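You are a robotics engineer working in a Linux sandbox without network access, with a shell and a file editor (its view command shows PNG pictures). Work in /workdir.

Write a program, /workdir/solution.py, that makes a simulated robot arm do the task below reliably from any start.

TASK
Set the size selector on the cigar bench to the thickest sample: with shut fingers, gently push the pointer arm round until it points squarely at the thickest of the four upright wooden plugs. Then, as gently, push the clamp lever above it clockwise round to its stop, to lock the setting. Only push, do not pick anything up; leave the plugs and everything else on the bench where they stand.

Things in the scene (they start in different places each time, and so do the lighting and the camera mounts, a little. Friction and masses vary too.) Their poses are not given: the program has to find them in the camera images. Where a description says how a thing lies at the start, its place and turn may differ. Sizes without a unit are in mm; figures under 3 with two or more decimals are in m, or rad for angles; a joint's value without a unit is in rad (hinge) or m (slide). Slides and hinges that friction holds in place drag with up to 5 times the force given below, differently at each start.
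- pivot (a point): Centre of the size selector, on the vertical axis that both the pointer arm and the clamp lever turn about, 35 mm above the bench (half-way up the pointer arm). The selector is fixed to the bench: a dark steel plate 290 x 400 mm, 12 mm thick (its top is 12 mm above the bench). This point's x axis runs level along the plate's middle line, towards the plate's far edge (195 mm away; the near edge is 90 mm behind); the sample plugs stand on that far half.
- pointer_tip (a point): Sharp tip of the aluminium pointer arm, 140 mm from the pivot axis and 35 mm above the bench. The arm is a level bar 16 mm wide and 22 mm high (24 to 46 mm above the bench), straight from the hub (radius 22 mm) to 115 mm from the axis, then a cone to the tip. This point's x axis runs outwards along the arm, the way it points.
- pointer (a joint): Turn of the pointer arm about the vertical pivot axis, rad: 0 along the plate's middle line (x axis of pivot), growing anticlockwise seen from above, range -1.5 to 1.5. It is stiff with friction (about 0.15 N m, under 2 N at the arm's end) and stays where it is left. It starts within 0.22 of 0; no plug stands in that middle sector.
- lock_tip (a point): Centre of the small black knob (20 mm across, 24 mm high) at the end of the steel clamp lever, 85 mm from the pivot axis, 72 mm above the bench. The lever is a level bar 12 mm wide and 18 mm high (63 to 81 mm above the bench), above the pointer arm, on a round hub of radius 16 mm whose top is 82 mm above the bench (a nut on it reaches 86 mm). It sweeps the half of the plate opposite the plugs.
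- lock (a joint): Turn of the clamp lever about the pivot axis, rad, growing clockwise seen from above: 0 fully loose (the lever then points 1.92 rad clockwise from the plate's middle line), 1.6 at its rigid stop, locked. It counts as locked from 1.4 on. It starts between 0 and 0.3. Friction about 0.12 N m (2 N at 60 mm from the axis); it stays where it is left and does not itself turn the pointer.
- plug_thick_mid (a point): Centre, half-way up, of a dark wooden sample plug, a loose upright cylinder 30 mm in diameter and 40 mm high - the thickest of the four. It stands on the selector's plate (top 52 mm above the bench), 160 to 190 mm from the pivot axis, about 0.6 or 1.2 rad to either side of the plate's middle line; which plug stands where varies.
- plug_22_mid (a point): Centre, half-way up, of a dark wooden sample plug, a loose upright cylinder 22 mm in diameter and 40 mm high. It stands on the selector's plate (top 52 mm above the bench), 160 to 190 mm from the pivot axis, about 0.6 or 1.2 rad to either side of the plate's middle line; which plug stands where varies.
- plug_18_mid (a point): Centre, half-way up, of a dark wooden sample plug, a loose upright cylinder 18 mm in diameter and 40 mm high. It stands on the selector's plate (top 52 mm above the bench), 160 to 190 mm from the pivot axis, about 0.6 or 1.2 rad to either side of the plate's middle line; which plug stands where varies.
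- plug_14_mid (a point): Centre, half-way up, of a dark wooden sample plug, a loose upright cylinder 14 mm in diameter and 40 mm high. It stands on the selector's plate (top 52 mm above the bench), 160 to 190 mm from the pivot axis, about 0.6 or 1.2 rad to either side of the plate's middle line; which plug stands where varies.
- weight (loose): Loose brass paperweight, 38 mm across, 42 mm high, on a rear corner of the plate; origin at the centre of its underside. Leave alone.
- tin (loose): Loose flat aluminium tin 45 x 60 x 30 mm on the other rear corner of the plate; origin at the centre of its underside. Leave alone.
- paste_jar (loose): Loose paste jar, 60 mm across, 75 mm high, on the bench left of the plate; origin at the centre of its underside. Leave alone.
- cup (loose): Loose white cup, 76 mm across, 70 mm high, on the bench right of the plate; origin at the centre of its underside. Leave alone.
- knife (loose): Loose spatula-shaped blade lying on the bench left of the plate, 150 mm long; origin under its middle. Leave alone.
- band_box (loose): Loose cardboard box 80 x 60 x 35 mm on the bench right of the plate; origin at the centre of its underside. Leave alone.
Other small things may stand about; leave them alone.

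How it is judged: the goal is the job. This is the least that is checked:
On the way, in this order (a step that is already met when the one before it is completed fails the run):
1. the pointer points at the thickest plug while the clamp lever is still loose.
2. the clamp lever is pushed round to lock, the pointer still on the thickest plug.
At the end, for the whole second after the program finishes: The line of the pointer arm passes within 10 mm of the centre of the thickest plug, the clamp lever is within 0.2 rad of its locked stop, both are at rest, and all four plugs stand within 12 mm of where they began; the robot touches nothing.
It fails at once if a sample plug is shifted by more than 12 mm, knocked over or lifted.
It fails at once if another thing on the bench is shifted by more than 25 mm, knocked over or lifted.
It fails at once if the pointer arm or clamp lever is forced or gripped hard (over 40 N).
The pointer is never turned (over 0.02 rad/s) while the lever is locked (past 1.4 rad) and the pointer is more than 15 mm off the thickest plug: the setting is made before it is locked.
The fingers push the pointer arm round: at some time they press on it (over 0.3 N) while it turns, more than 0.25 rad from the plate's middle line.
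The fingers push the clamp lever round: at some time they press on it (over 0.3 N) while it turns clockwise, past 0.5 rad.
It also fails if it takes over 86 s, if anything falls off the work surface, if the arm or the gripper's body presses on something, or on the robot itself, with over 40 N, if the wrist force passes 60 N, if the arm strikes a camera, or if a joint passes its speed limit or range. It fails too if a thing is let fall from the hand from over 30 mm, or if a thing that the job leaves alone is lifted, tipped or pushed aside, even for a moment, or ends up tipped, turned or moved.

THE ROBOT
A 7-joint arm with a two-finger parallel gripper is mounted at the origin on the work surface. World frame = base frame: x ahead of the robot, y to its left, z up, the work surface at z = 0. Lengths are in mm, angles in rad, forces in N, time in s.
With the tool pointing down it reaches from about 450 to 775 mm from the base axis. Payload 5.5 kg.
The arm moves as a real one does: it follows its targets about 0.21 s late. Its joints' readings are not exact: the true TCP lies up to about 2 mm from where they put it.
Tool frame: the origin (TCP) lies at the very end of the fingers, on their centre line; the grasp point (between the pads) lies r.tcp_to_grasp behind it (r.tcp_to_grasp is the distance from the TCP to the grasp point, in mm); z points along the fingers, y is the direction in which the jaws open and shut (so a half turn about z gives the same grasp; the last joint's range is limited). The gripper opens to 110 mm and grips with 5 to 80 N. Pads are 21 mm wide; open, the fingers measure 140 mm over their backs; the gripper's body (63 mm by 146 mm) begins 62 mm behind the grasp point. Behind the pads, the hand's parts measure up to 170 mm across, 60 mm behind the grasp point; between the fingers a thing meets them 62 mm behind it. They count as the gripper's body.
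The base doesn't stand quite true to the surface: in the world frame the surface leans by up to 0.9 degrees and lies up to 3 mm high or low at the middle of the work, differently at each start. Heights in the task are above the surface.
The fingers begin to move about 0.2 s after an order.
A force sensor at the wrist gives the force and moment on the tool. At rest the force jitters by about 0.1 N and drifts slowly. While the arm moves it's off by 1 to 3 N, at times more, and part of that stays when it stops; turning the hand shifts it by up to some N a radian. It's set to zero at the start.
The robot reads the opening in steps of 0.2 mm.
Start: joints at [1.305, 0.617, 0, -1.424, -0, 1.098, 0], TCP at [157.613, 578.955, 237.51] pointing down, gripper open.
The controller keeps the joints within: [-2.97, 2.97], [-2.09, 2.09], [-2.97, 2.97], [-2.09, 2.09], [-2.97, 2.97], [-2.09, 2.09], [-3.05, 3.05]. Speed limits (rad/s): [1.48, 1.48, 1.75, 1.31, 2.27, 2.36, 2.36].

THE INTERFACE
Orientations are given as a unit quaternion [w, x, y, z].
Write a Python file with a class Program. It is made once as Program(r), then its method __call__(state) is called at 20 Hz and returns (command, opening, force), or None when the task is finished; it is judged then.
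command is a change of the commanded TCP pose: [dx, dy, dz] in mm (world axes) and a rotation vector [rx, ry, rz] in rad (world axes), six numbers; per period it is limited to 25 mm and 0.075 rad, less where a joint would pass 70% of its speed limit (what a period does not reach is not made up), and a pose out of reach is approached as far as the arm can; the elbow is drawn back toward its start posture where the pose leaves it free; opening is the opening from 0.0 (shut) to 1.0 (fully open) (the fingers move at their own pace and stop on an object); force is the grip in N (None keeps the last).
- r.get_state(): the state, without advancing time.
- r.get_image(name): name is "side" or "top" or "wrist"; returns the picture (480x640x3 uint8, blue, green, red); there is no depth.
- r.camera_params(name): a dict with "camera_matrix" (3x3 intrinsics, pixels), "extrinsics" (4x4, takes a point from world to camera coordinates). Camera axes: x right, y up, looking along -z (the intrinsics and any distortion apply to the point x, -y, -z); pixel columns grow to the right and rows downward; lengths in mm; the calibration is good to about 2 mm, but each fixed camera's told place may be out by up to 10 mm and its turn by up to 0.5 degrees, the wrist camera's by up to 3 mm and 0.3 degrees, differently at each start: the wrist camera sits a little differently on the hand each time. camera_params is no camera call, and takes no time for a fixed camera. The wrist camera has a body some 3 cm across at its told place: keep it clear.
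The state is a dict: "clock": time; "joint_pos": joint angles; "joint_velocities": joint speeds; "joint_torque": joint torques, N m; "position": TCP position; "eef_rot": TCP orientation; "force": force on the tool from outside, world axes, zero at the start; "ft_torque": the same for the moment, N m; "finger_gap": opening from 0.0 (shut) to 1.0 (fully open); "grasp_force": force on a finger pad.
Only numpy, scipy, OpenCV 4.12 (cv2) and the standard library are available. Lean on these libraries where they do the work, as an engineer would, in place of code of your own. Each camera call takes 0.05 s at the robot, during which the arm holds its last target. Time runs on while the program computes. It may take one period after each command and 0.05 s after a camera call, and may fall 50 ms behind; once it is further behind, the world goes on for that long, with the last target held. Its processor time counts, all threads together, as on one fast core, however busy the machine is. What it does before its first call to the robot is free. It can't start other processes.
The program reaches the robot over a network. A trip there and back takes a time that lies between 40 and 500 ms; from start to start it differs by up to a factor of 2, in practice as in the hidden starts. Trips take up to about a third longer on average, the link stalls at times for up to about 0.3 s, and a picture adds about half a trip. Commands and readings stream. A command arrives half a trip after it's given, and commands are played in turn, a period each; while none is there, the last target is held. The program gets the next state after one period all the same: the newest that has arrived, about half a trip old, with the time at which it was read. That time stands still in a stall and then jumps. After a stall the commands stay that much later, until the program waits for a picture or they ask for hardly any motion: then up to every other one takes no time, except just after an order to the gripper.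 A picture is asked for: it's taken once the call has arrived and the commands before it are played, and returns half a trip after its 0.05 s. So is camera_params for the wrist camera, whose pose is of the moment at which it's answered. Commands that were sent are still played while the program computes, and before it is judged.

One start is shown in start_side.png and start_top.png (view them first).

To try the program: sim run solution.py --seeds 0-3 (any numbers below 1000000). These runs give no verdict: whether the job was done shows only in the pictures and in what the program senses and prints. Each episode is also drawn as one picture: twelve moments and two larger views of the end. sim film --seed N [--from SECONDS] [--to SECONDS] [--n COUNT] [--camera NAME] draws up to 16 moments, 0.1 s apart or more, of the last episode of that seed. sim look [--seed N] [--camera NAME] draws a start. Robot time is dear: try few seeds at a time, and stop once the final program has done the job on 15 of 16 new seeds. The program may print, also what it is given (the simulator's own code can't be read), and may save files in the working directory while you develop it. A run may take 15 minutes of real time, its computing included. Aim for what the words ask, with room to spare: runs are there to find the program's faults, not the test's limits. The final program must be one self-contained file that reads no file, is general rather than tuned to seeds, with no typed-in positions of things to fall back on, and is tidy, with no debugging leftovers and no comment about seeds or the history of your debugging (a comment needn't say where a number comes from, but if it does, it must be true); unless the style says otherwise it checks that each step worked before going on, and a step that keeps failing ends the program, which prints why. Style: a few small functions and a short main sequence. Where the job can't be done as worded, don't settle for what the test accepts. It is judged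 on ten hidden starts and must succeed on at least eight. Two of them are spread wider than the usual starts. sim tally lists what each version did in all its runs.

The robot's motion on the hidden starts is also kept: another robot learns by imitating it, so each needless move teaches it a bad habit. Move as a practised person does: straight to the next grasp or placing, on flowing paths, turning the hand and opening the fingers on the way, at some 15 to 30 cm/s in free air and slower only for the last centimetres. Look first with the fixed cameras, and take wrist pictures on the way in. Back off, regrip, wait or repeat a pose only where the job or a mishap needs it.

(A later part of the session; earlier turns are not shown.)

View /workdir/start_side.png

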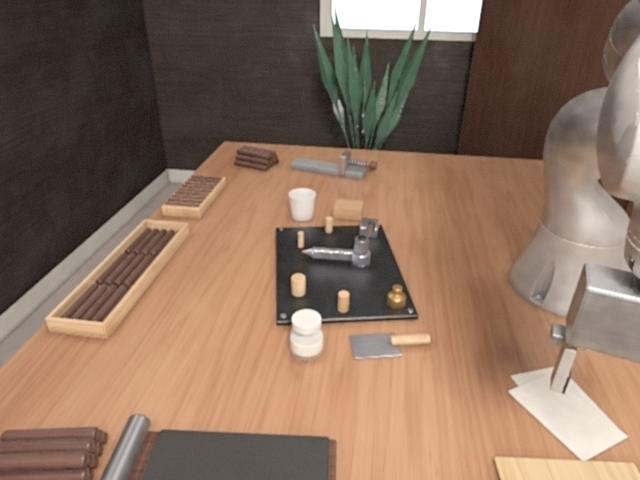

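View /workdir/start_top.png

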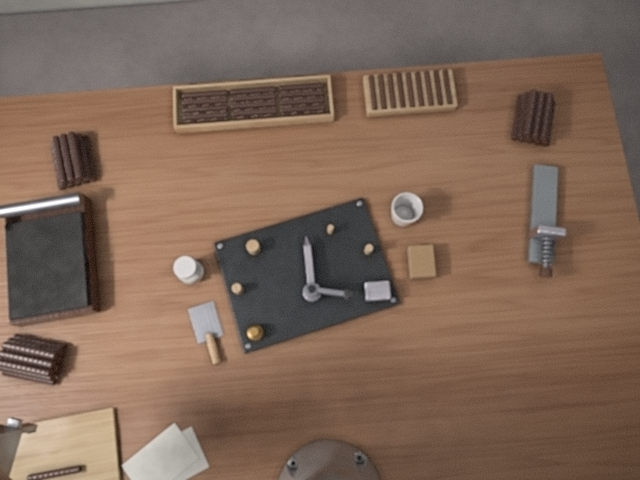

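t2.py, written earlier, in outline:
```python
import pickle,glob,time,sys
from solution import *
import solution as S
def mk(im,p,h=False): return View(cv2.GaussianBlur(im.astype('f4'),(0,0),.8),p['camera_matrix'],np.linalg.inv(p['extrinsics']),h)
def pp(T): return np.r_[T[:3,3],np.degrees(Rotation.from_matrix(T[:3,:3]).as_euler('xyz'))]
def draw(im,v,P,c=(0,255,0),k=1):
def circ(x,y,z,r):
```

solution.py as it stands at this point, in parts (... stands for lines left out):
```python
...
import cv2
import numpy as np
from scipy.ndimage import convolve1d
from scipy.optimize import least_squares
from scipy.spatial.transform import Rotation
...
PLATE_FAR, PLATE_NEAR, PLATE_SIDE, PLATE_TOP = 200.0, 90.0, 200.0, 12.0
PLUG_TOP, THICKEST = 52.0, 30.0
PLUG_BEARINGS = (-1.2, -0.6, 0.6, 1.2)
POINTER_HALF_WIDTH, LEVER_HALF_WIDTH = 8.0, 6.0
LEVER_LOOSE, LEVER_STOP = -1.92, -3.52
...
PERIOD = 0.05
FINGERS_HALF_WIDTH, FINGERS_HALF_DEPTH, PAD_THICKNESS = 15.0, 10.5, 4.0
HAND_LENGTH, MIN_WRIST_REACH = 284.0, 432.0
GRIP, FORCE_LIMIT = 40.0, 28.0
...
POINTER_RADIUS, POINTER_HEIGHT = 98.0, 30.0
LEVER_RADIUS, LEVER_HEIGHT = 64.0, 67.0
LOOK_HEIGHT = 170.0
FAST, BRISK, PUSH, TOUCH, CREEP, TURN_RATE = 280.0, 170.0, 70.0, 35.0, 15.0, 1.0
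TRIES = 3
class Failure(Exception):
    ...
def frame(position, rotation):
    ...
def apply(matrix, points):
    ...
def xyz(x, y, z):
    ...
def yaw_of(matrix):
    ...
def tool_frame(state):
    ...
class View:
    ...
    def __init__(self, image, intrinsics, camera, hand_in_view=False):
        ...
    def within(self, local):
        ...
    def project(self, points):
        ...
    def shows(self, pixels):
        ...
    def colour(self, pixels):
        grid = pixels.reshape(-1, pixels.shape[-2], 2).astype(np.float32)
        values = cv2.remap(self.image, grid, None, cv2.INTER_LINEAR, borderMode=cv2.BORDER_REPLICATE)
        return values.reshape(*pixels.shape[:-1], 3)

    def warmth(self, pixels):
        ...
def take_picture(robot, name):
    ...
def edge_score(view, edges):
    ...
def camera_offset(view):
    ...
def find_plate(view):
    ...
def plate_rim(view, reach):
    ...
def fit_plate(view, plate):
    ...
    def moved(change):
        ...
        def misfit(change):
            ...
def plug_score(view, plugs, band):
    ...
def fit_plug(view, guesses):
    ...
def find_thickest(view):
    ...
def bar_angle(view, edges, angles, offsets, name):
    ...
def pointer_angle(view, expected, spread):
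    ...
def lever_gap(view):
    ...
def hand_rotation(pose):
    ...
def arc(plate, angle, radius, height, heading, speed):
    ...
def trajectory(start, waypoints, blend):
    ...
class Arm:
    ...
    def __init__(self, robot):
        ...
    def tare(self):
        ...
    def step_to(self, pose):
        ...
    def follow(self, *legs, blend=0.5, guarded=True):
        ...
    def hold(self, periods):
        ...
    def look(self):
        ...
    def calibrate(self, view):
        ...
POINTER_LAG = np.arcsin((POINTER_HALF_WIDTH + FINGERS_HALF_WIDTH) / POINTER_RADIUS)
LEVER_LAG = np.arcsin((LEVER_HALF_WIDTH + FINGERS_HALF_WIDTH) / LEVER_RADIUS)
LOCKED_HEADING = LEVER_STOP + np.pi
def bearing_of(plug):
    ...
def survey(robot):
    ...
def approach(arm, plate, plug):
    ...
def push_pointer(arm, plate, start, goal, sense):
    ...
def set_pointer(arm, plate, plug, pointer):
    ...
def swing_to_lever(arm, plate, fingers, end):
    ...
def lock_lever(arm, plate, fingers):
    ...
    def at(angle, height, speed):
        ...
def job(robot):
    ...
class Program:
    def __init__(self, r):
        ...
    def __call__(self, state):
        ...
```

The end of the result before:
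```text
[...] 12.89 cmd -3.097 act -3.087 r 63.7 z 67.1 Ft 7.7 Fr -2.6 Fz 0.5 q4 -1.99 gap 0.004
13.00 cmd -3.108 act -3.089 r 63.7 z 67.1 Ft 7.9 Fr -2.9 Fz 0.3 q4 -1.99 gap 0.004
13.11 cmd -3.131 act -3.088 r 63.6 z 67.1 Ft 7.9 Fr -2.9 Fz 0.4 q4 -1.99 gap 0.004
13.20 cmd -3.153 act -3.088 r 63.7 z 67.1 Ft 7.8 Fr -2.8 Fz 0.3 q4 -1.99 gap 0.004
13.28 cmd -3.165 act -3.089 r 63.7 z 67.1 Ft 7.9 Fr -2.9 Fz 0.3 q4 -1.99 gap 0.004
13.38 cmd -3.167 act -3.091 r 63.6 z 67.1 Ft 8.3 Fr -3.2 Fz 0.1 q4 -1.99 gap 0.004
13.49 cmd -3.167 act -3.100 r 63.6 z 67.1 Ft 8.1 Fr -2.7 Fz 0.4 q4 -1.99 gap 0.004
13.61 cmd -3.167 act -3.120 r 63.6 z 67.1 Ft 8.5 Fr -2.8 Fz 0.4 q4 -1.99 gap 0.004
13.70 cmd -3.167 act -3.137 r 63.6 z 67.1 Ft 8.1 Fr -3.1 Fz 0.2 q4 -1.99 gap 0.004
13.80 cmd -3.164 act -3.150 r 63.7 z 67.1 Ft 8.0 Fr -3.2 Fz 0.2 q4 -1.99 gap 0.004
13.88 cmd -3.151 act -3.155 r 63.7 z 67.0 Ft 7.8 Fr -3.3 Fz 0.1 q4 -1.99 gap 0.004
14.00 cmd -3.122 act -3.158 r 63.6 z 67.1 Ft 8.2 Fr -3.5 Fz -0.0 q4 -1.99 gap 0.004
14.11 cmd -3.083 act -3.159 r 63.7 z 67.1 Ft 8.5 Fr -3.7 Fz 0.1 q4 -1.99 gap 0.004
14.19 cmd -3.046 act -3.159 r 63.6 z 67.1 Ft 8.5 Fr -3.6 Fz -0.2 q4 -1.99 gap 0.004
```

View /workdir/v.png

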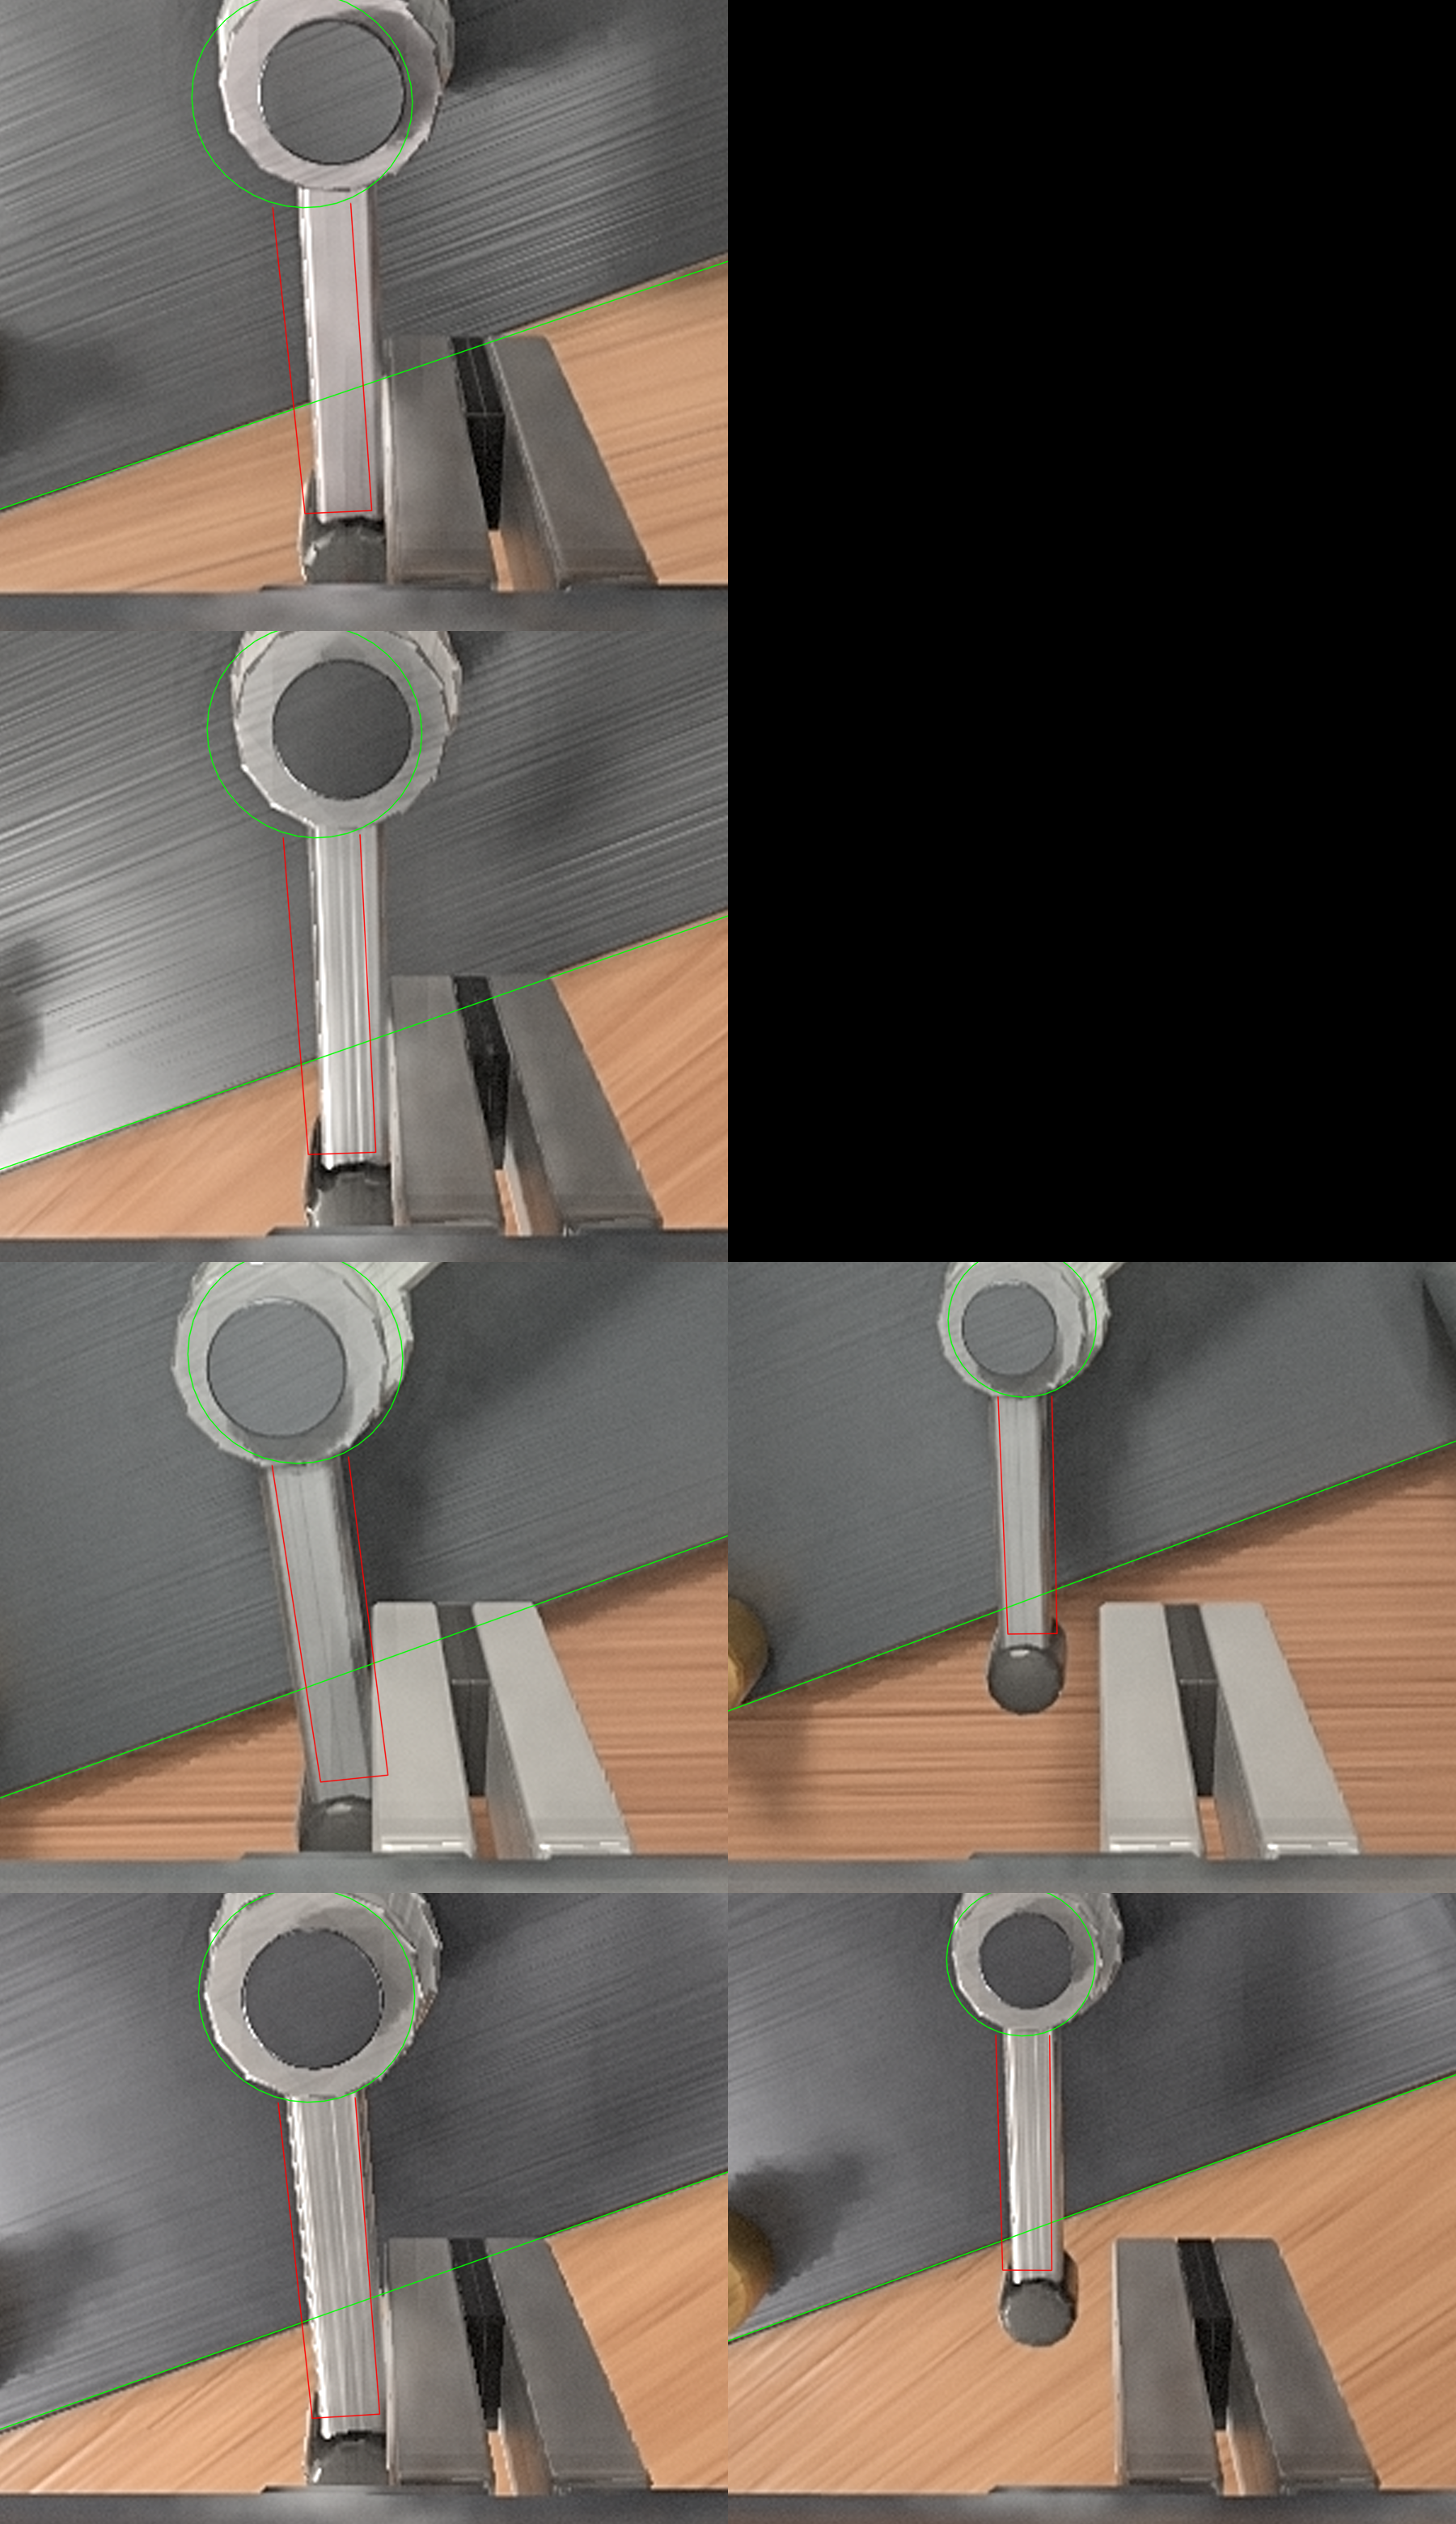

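```bash
cd /workdir; cat > t6.py <<'E'
import sys
from t2 import *
fs=sorted(glob.glob('data/r_*.pkl'))[int(sys.argv[1]):]
rows=[]
def ring(v,z,r,x0=0,y0=0):
    t=np.linspace(0,2*np.pi,48,endpoint=False); o=xyz(np.cos(t),np.sin(t),0)
    g=np.mgrid[-7:7.1:.2,-7:7.1:.2].reshape(2,-1).T; c=xyz(g[:,0]+x0,g[:,1]+y0,z)[:,None]
    s=(v.colour(v.project(c+o*(r+.8)))-v.colour(v.project(c+o*(r-.8)))).sum(-1).clip(-60,60).mean(-1)
    return g[s.argmax()],s.max()
for f in fs:
    d=pickle.load(open(f,'rb')); P=[r for n,r in d['calls'] if n=='fit_plate'][-1]
    off=[r for n,r in d['calls'] if n=='camera_offset'][0]
    print(f,pp(P),off)
    r=[]
    for i,(im,K,cam,st,pose,k) in enumerate(d['views']):
        cam=cam.copy();T=tool_frame(st)
        if i==0: cam[:3,3]+=T[:3,:3]@off
        v=View(cv2.GaussianBlur(im.astype('f4'),(0,0),.8),K,cam,True)
        print(i,'off',camera_offset(v.within(T)),'lag',st['position']-pose[:3],end=' ')
        w=v.within(P)
        f_,rim,out=plate_rim(w,8); e=((f_-rim)*out).sum(1)
        print([(round(float(np.median(e[m])),1),int(m.sum())) if m.any() else None for m in [(out==k).all(1) for k in ([1,0,0],[-1,0,0],[0,1,0],[0,-1,0])]],ring(w,86,10) if i>1 else '')
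        if i<2: r.append(overlay(im,w,[r for n,r in d['calls'] if n=='find_thickest'][-1],[r for n,r in d['calls'] if n=='pointer_angle'][i],k=1.5)[:620])
    rows.append(np.hstack(r))
cv2.imwrite('v.png',np.vstack(rows))
E
python3 t6.py -4
```

View /workdir/v.png

```text
data/r_1799213534011517771.pkl [480.93 -53.88  -4.29  -0.88  -1.13   3.72] [ 0.22 -1.   -0.11]
0 off [0. 0. 0.] lag [-0.07  0.09  0.02] [(-0.0, 30), (-1.3, 12), (-0.0, 30), (-0.0, 27)] 
1 off [0. 1. 0.] lag [ 0.21  0.19 -0.  ] [(-0.4, 16), None, None, None] 
2 off [-0.45  1.    0.22] lag [ 0.34 -0.42  0.09] [None, (-0.6, 22), (4.0, 5), None] (array([ 0.6, -6.2]), np.float32(40.66264))
data/r_1799213534252568544.pkl [ 488.45 -149.58   -0.14   -0.24    0.24  -22.28] [-1.34  0.75  0.67]
0 off [0. 0. 0.] lag [-0.1   0.19  0.01] [(0.1, 30), (0.1, 14), (0.1, 28), (0.1, 30)] 
1 off [0. 0. 0.] lag [ 0.6  -0.02  0.14] [(0.1, 16), None, None, None] 
2 off [0. 0. 0.] lag [ 0.1  -0.6   0.07] [None, (-1.7, 19), (2.5, 8), None] (array([-0.8, -5. ]), np.float32(60.0))
data/r_1799213535906461731.pkl [466.89 162.38  -1.14   0.88   0.32  20.7 ] [-0.45 -2.5   0.22]
0 off [0. 0. 0.] lag [-0.08  0.09  0.01] [(0.1, 30), (0.6, 10), (-0.3, 30), (0.1, 26)] 
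1 off [ 0.   -0.25  0.  ] lag [0.16 0.74 0.13] [(1.1, 16), (3.7, 2), None, (-0.8, 15)] 
2 off [ 0.   -0.25  0.  ] lag [ 0.65 -0.25  0.13] [None, (0.7, 15), (0.7, 7), None] (array([-0.4,  2.4]), np.float32(42.57547))
3 off [ 0.   -0.25  0.  ] lag [ 0.    0.03 -0.2 ] [None, (0.3, 22), (0.8, 17), (0.5, 12)] (array([-0.4,  2.6]), np.float32(43.178875))
data/r_1799213538044835576.pkl [ 498.86 -111.62   -5.15    0.22   -0.46  -18.93] [-1.34 -0.5   0.67]
0 off [0. 0. 0.] lag [-0.05  0.04 -0.02] [(0.1, 30), (-0.8, 15), (0.1, 30), (0.1, 30)] 
1 off [0.   0.75 0.  ] lag [0.42 0.17 0.01] [(-0.7, 16), None, None, None] 
2 off [ 0.   -0.25  0.  ] lag [ 0.17 -0.65  0.07] [None, (-0.6, 19), (2.7, 9), None] (array([ 0.4, -1.2]), np.float32(59.75456))
3 off [0.   0.75 0.  ] lag [-0.   -0.05 -0.09] [None, (-0.7, 27), (1.9, 16), (1.6, 12)] (array([ 0.6, -1.6]), np.float32(59.310047))
```

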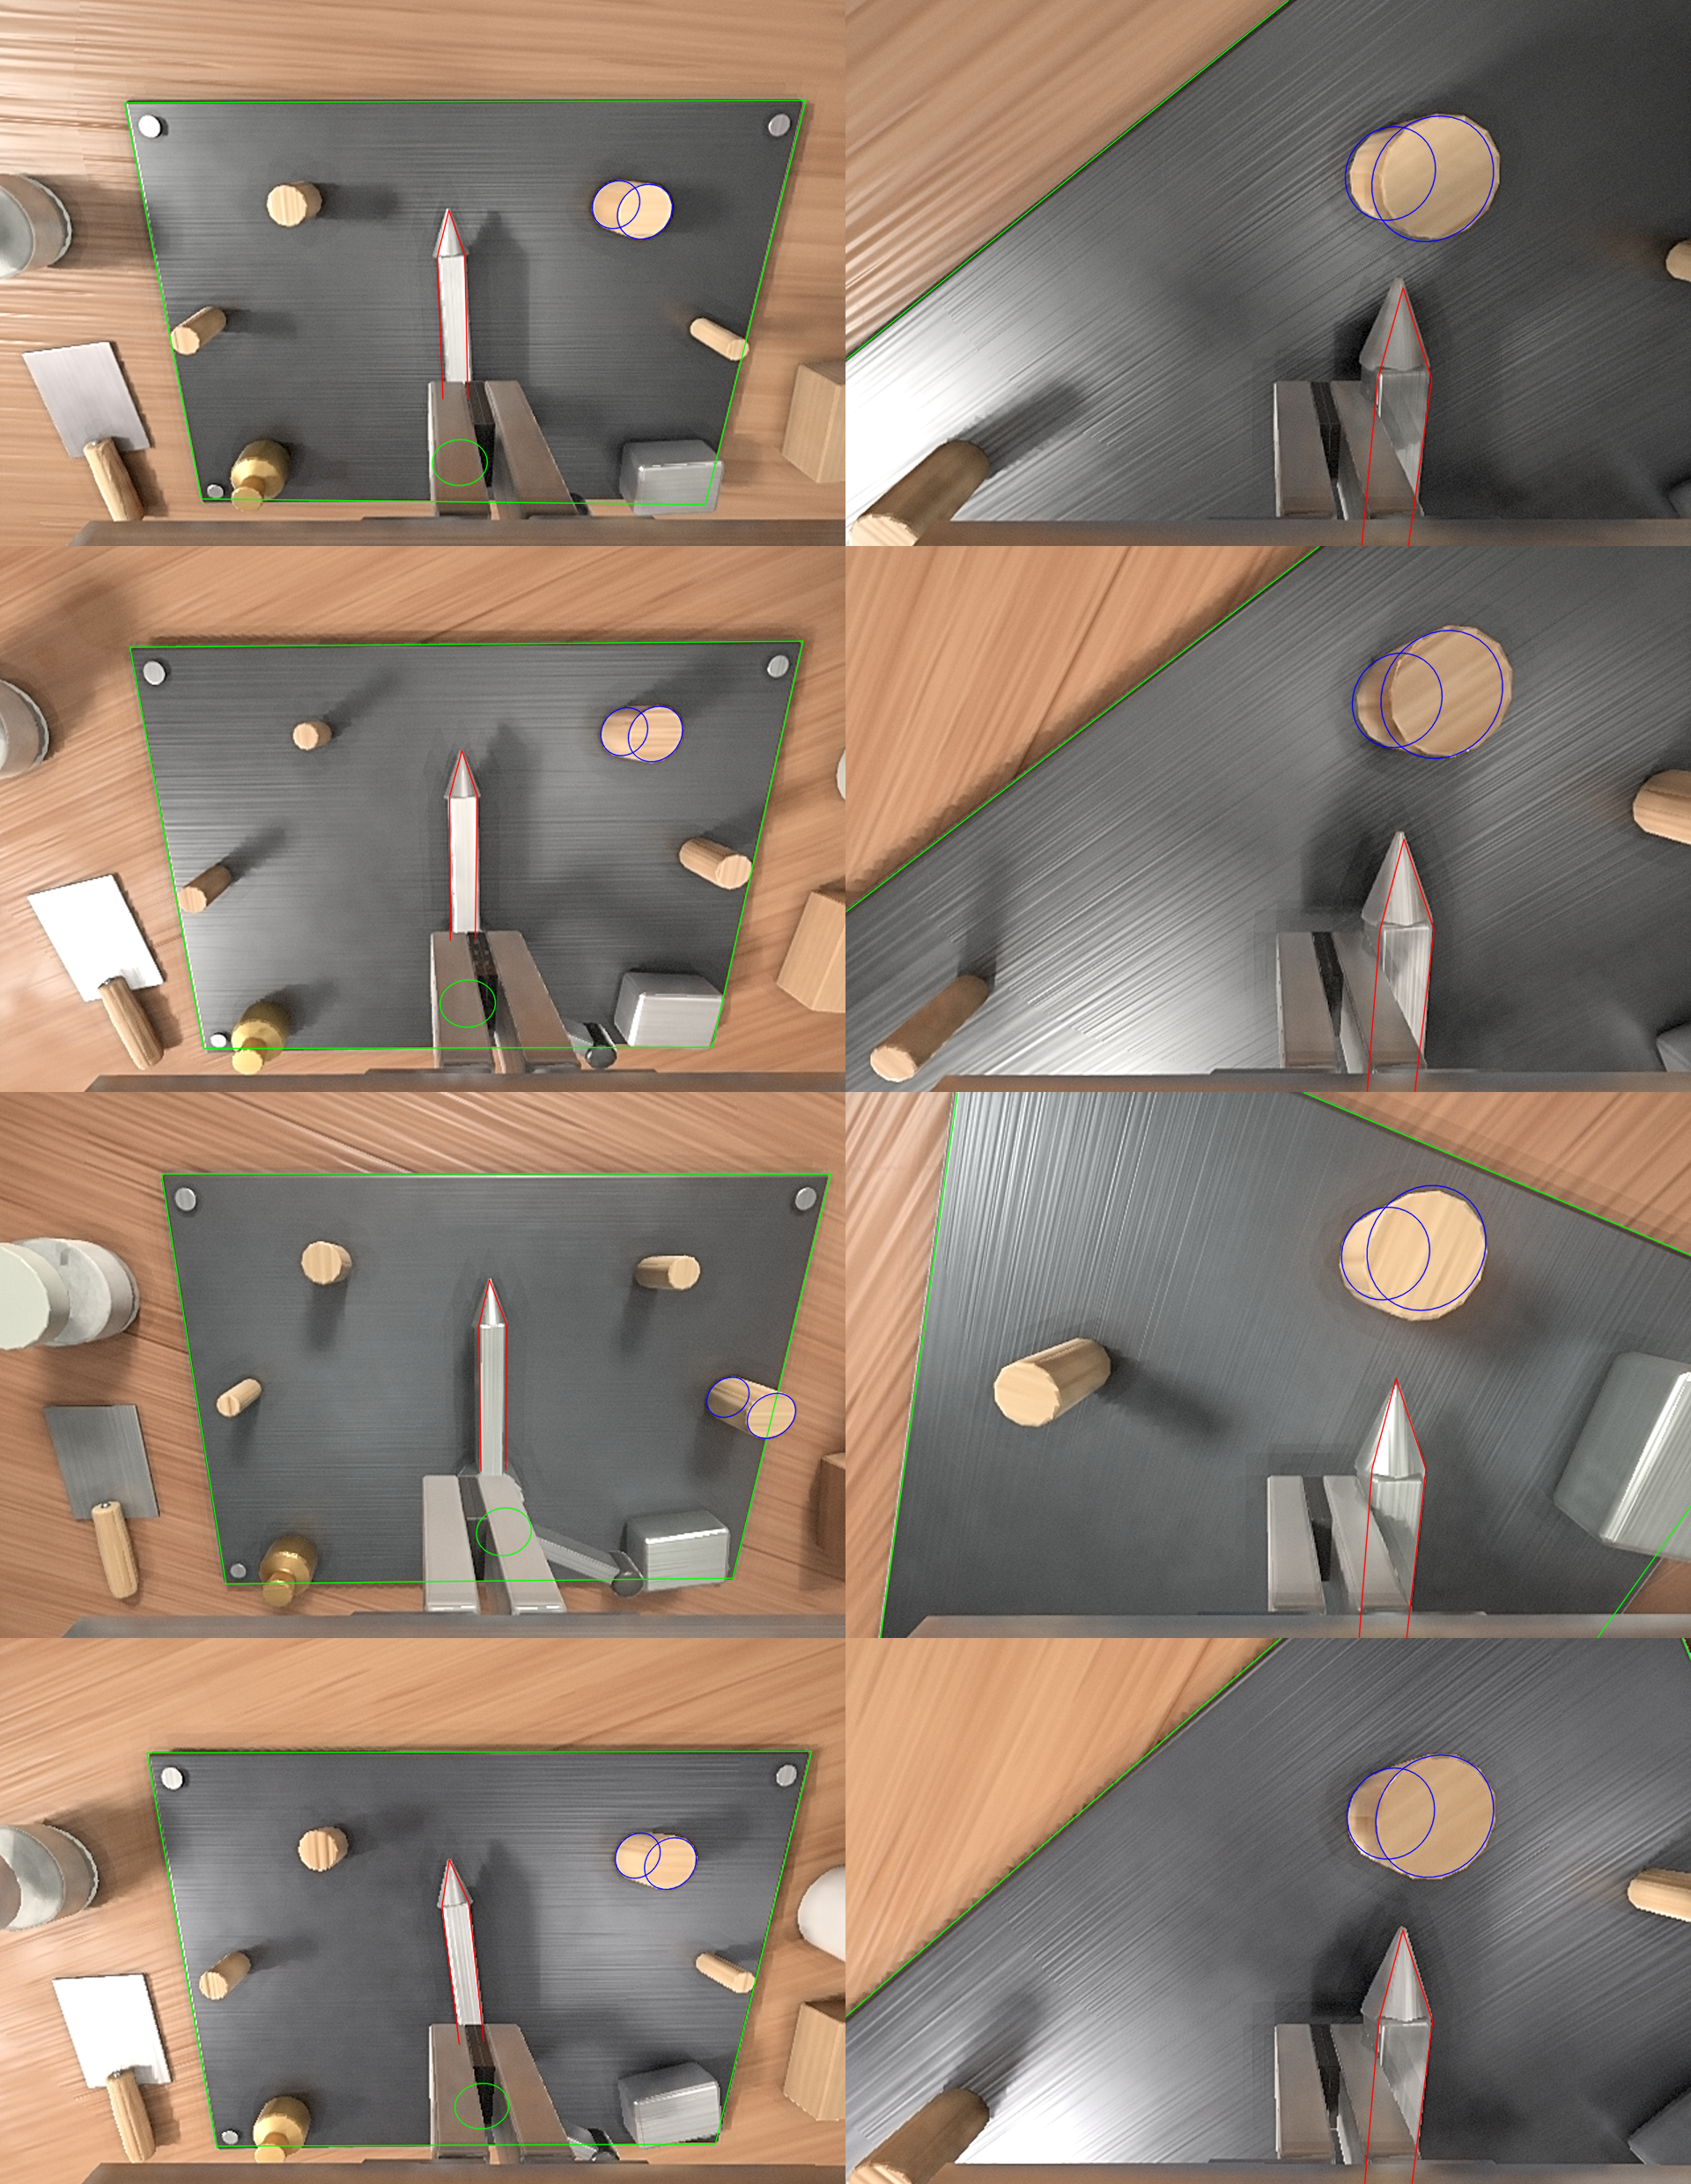

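```bash
cd /workdir; cat > t7.py <<'E'
import sys
from t2 import *
fs=sorted(glob.glob('data/r_*.pkl'))[int(sys.argv[1]):]
rows=[]
for f in fs:
    d=pickle.load(open(f,'rb')); P=[r for n,r in d['calls'] if n=='fit_plate'][-1]
    off=[r for n,r in d['calls'] if n=='camera_offset'][0]
    im,K,cam,st,pose,k=d['views'][0];cam=cam.copy();cam[:3,3]+=tool_frame(st)[:3,:3]@off
    v=View(cv2.GaussianBlur(im.astype('f4'),(0,0),.8),K,cam,True).within(P)
    e=np.array([[(r, s*8,46),(r+24,s*8,46)] for r in (40,64,88) for s in(-1,1)]+[[(118, s * 9.6, 35), (138, s * 1.6, 35)] for s in (-1, 1)],float)
    A,O=(g.reshape(-1,1,1) for g in np.meshgrid(np.arange(-.3,.3,.004),np.arange(-9,9,.3)))
    x,y,z=np.moveaxis(e,-1,0);y=y+O
    s=edge_score(v,xyz(x*np.cos(A)-y*np.sin(A),x*np.sin(A)+y*np.cos(A),z)); print(A.flat[s.argmax()],O.flat[s.argmax()])
    im,K,cam,st,pose,k=d['views'][2]
    rows.append(overlay(im,View(im,K,cam,True).within(P),k=1.5)[:620])
cv2.imwrite('v.png',np.vstack([np.hstack(rows[:2]),np.hstack(rows[2:4])]))
E
python3 t7.py -4
```

View /workdir/v.png

```text
Traceback (most recent call last):
  File "/workdir/t7.py", line 13, in <module>
    s=edge_score(v,xyz(x*np.cos(A)-y*np.sin(A),x*np.sin(A)+y*np.cos(A),z)); print(A.flat[s.argmax()],O.flat[s.argmax()])
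  File "/workdir/solution.py", line 108, in edge_score
    step = (view.colour(pixels + across) - view.colour(pixels - across)).mean(-2)
            ~~~~~~~~~~~^^^^^^^^^^^^^^^^^
  File "/workdir/solution.py", line 89, in colour
    values = cv2.remap(self.image, grid, None, cv2.INTER_LINEAR, borderMode=cv2.BORDER_REPLICATE)
cv2.error: OpenCV(4.12.0) /io/opencv/modules/imgproc/src/imgwarp.cpp:1713: error: (-215:Assertion failed) dst.cols < SHRT_MAX && dst.rows < SHRT_MAX && src.cols < SHRT_MAX && src.rows < SHRT_MAX in function 'remap'
```

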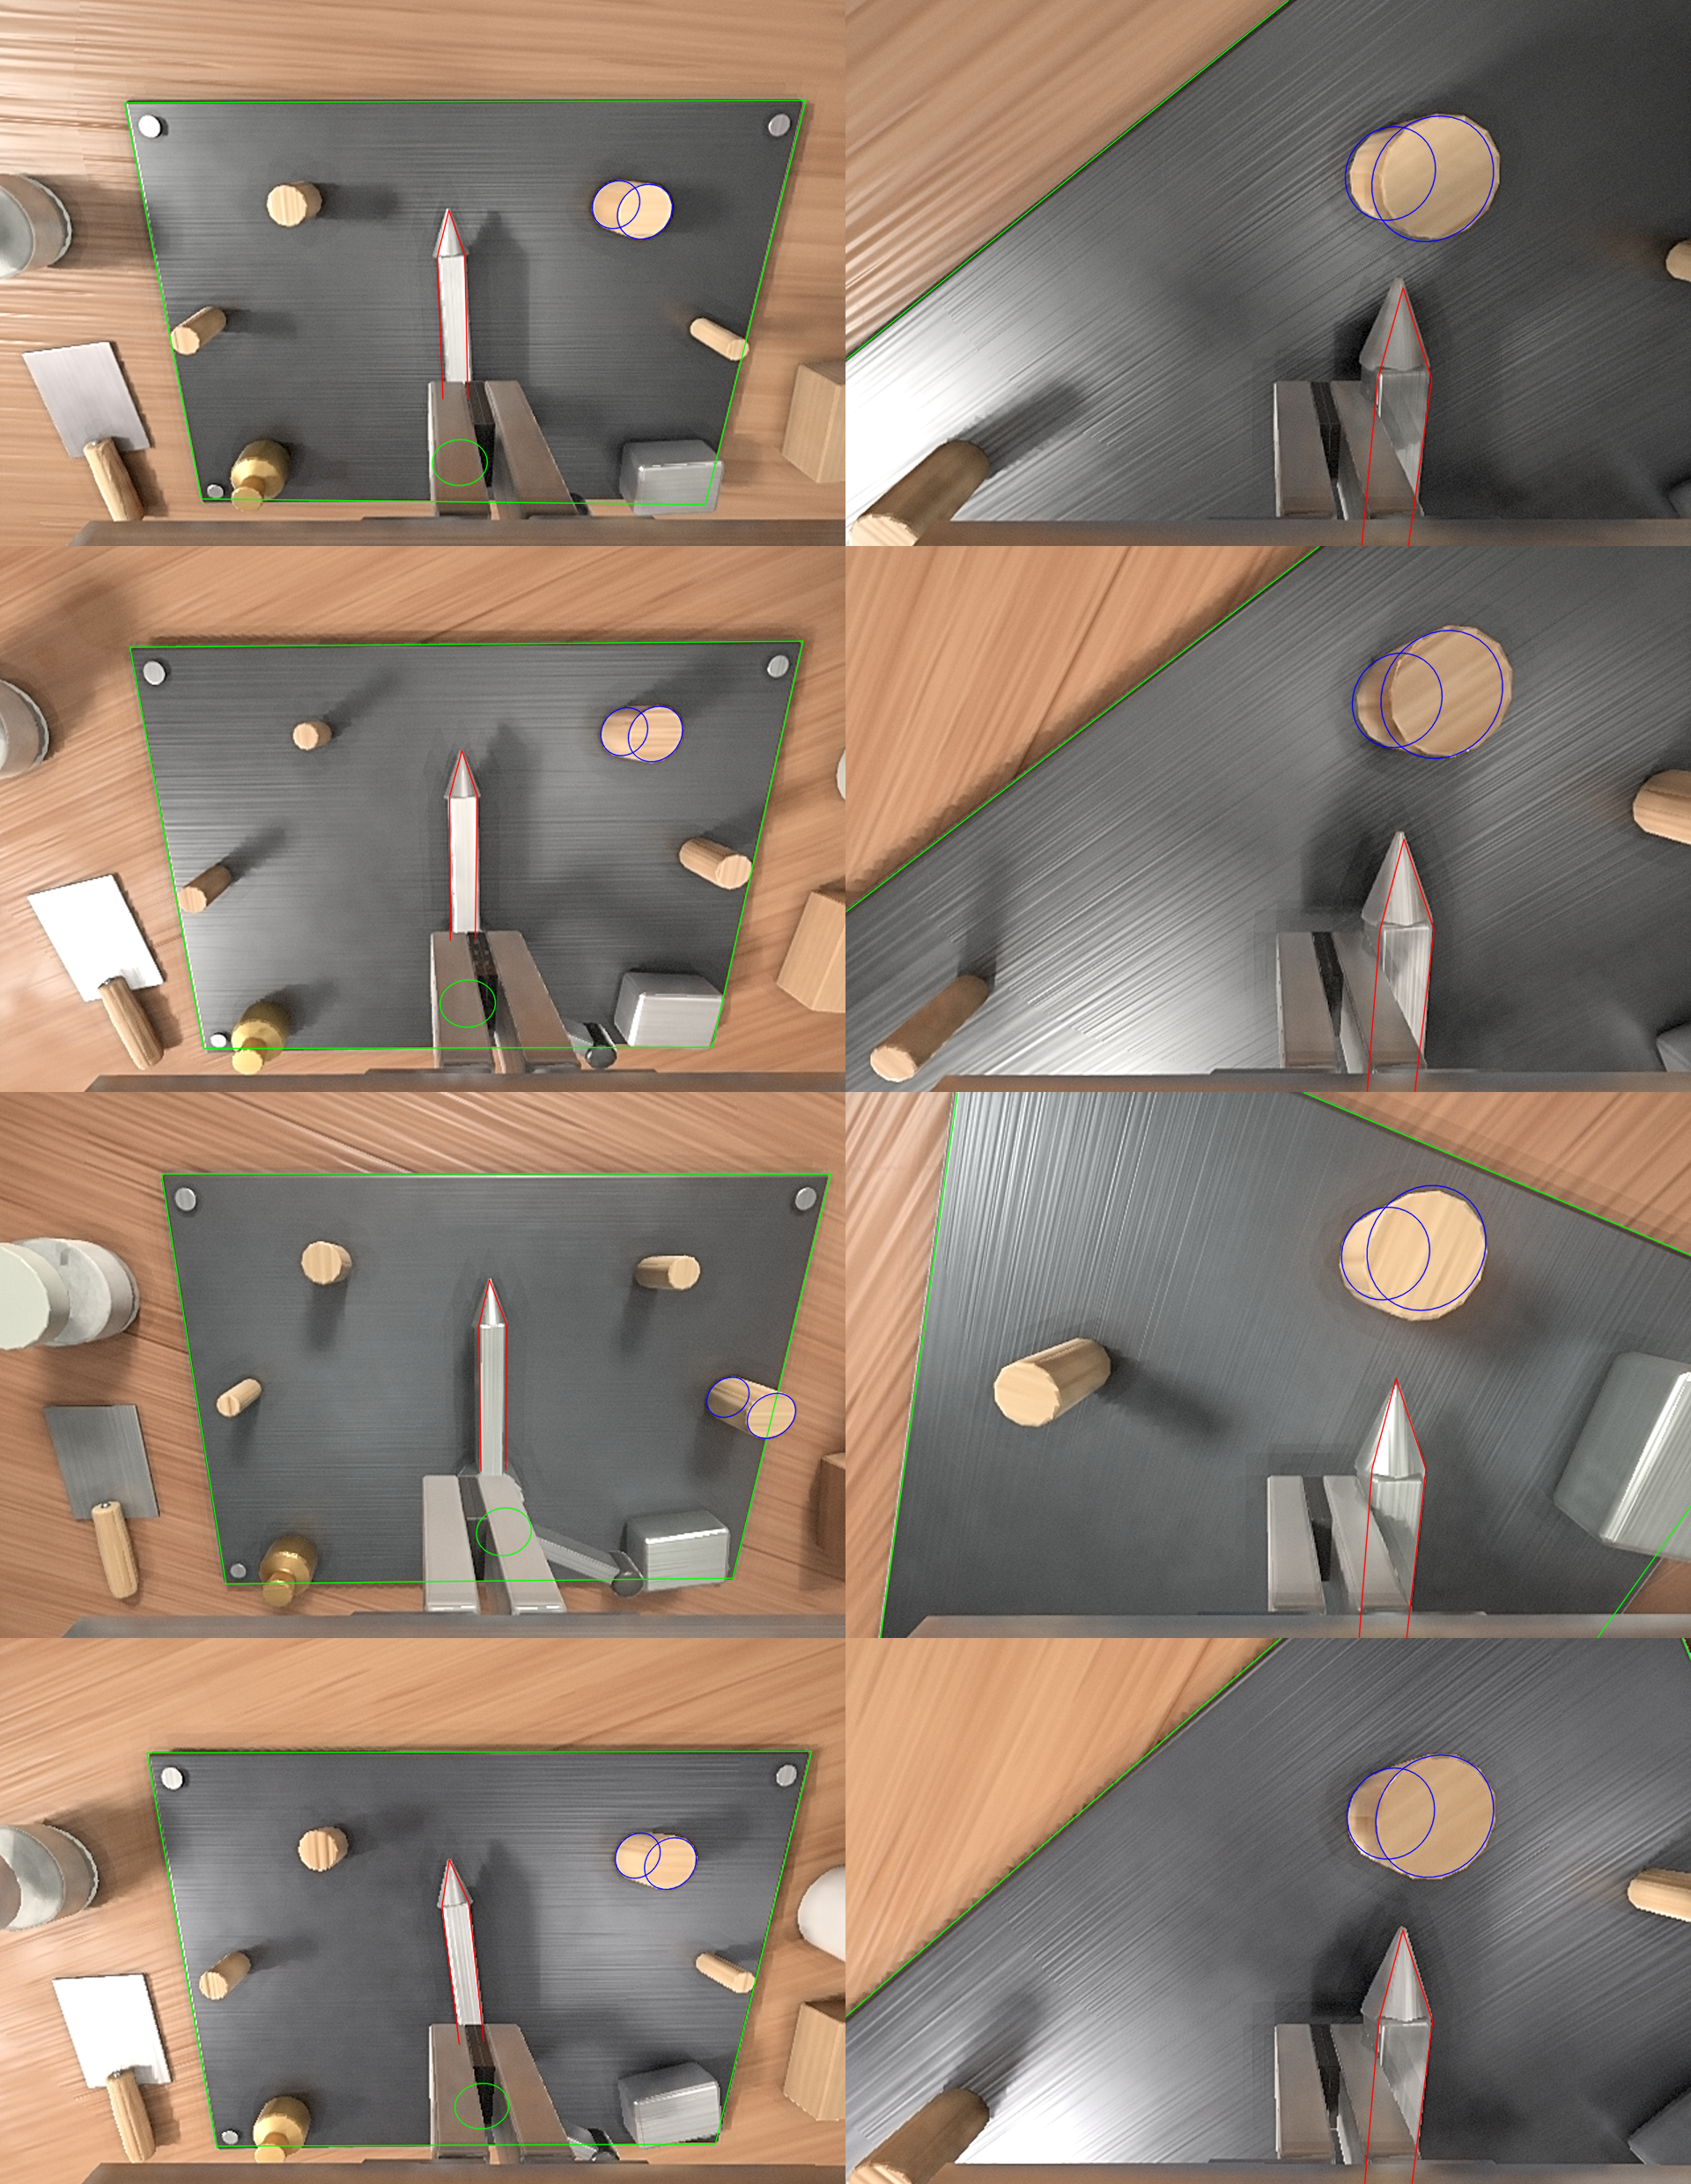

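```bash
cd /workdir; sed -i 's/grid = pixels.reshape(-1, pixels.shape\[-2\], 2)/grid = pixels.reshape(len(pixels), -1, 2)/' solution.py; python3 t7.py -4 
```

View /workdir/v.png

```text
0.08000000000000035 -3.599999999999987
0.03600000000000031 -2.3999999999999844
0.03600000000000031 1.8000000000000256
0.1440000000000004 -1.1999999999999815
```

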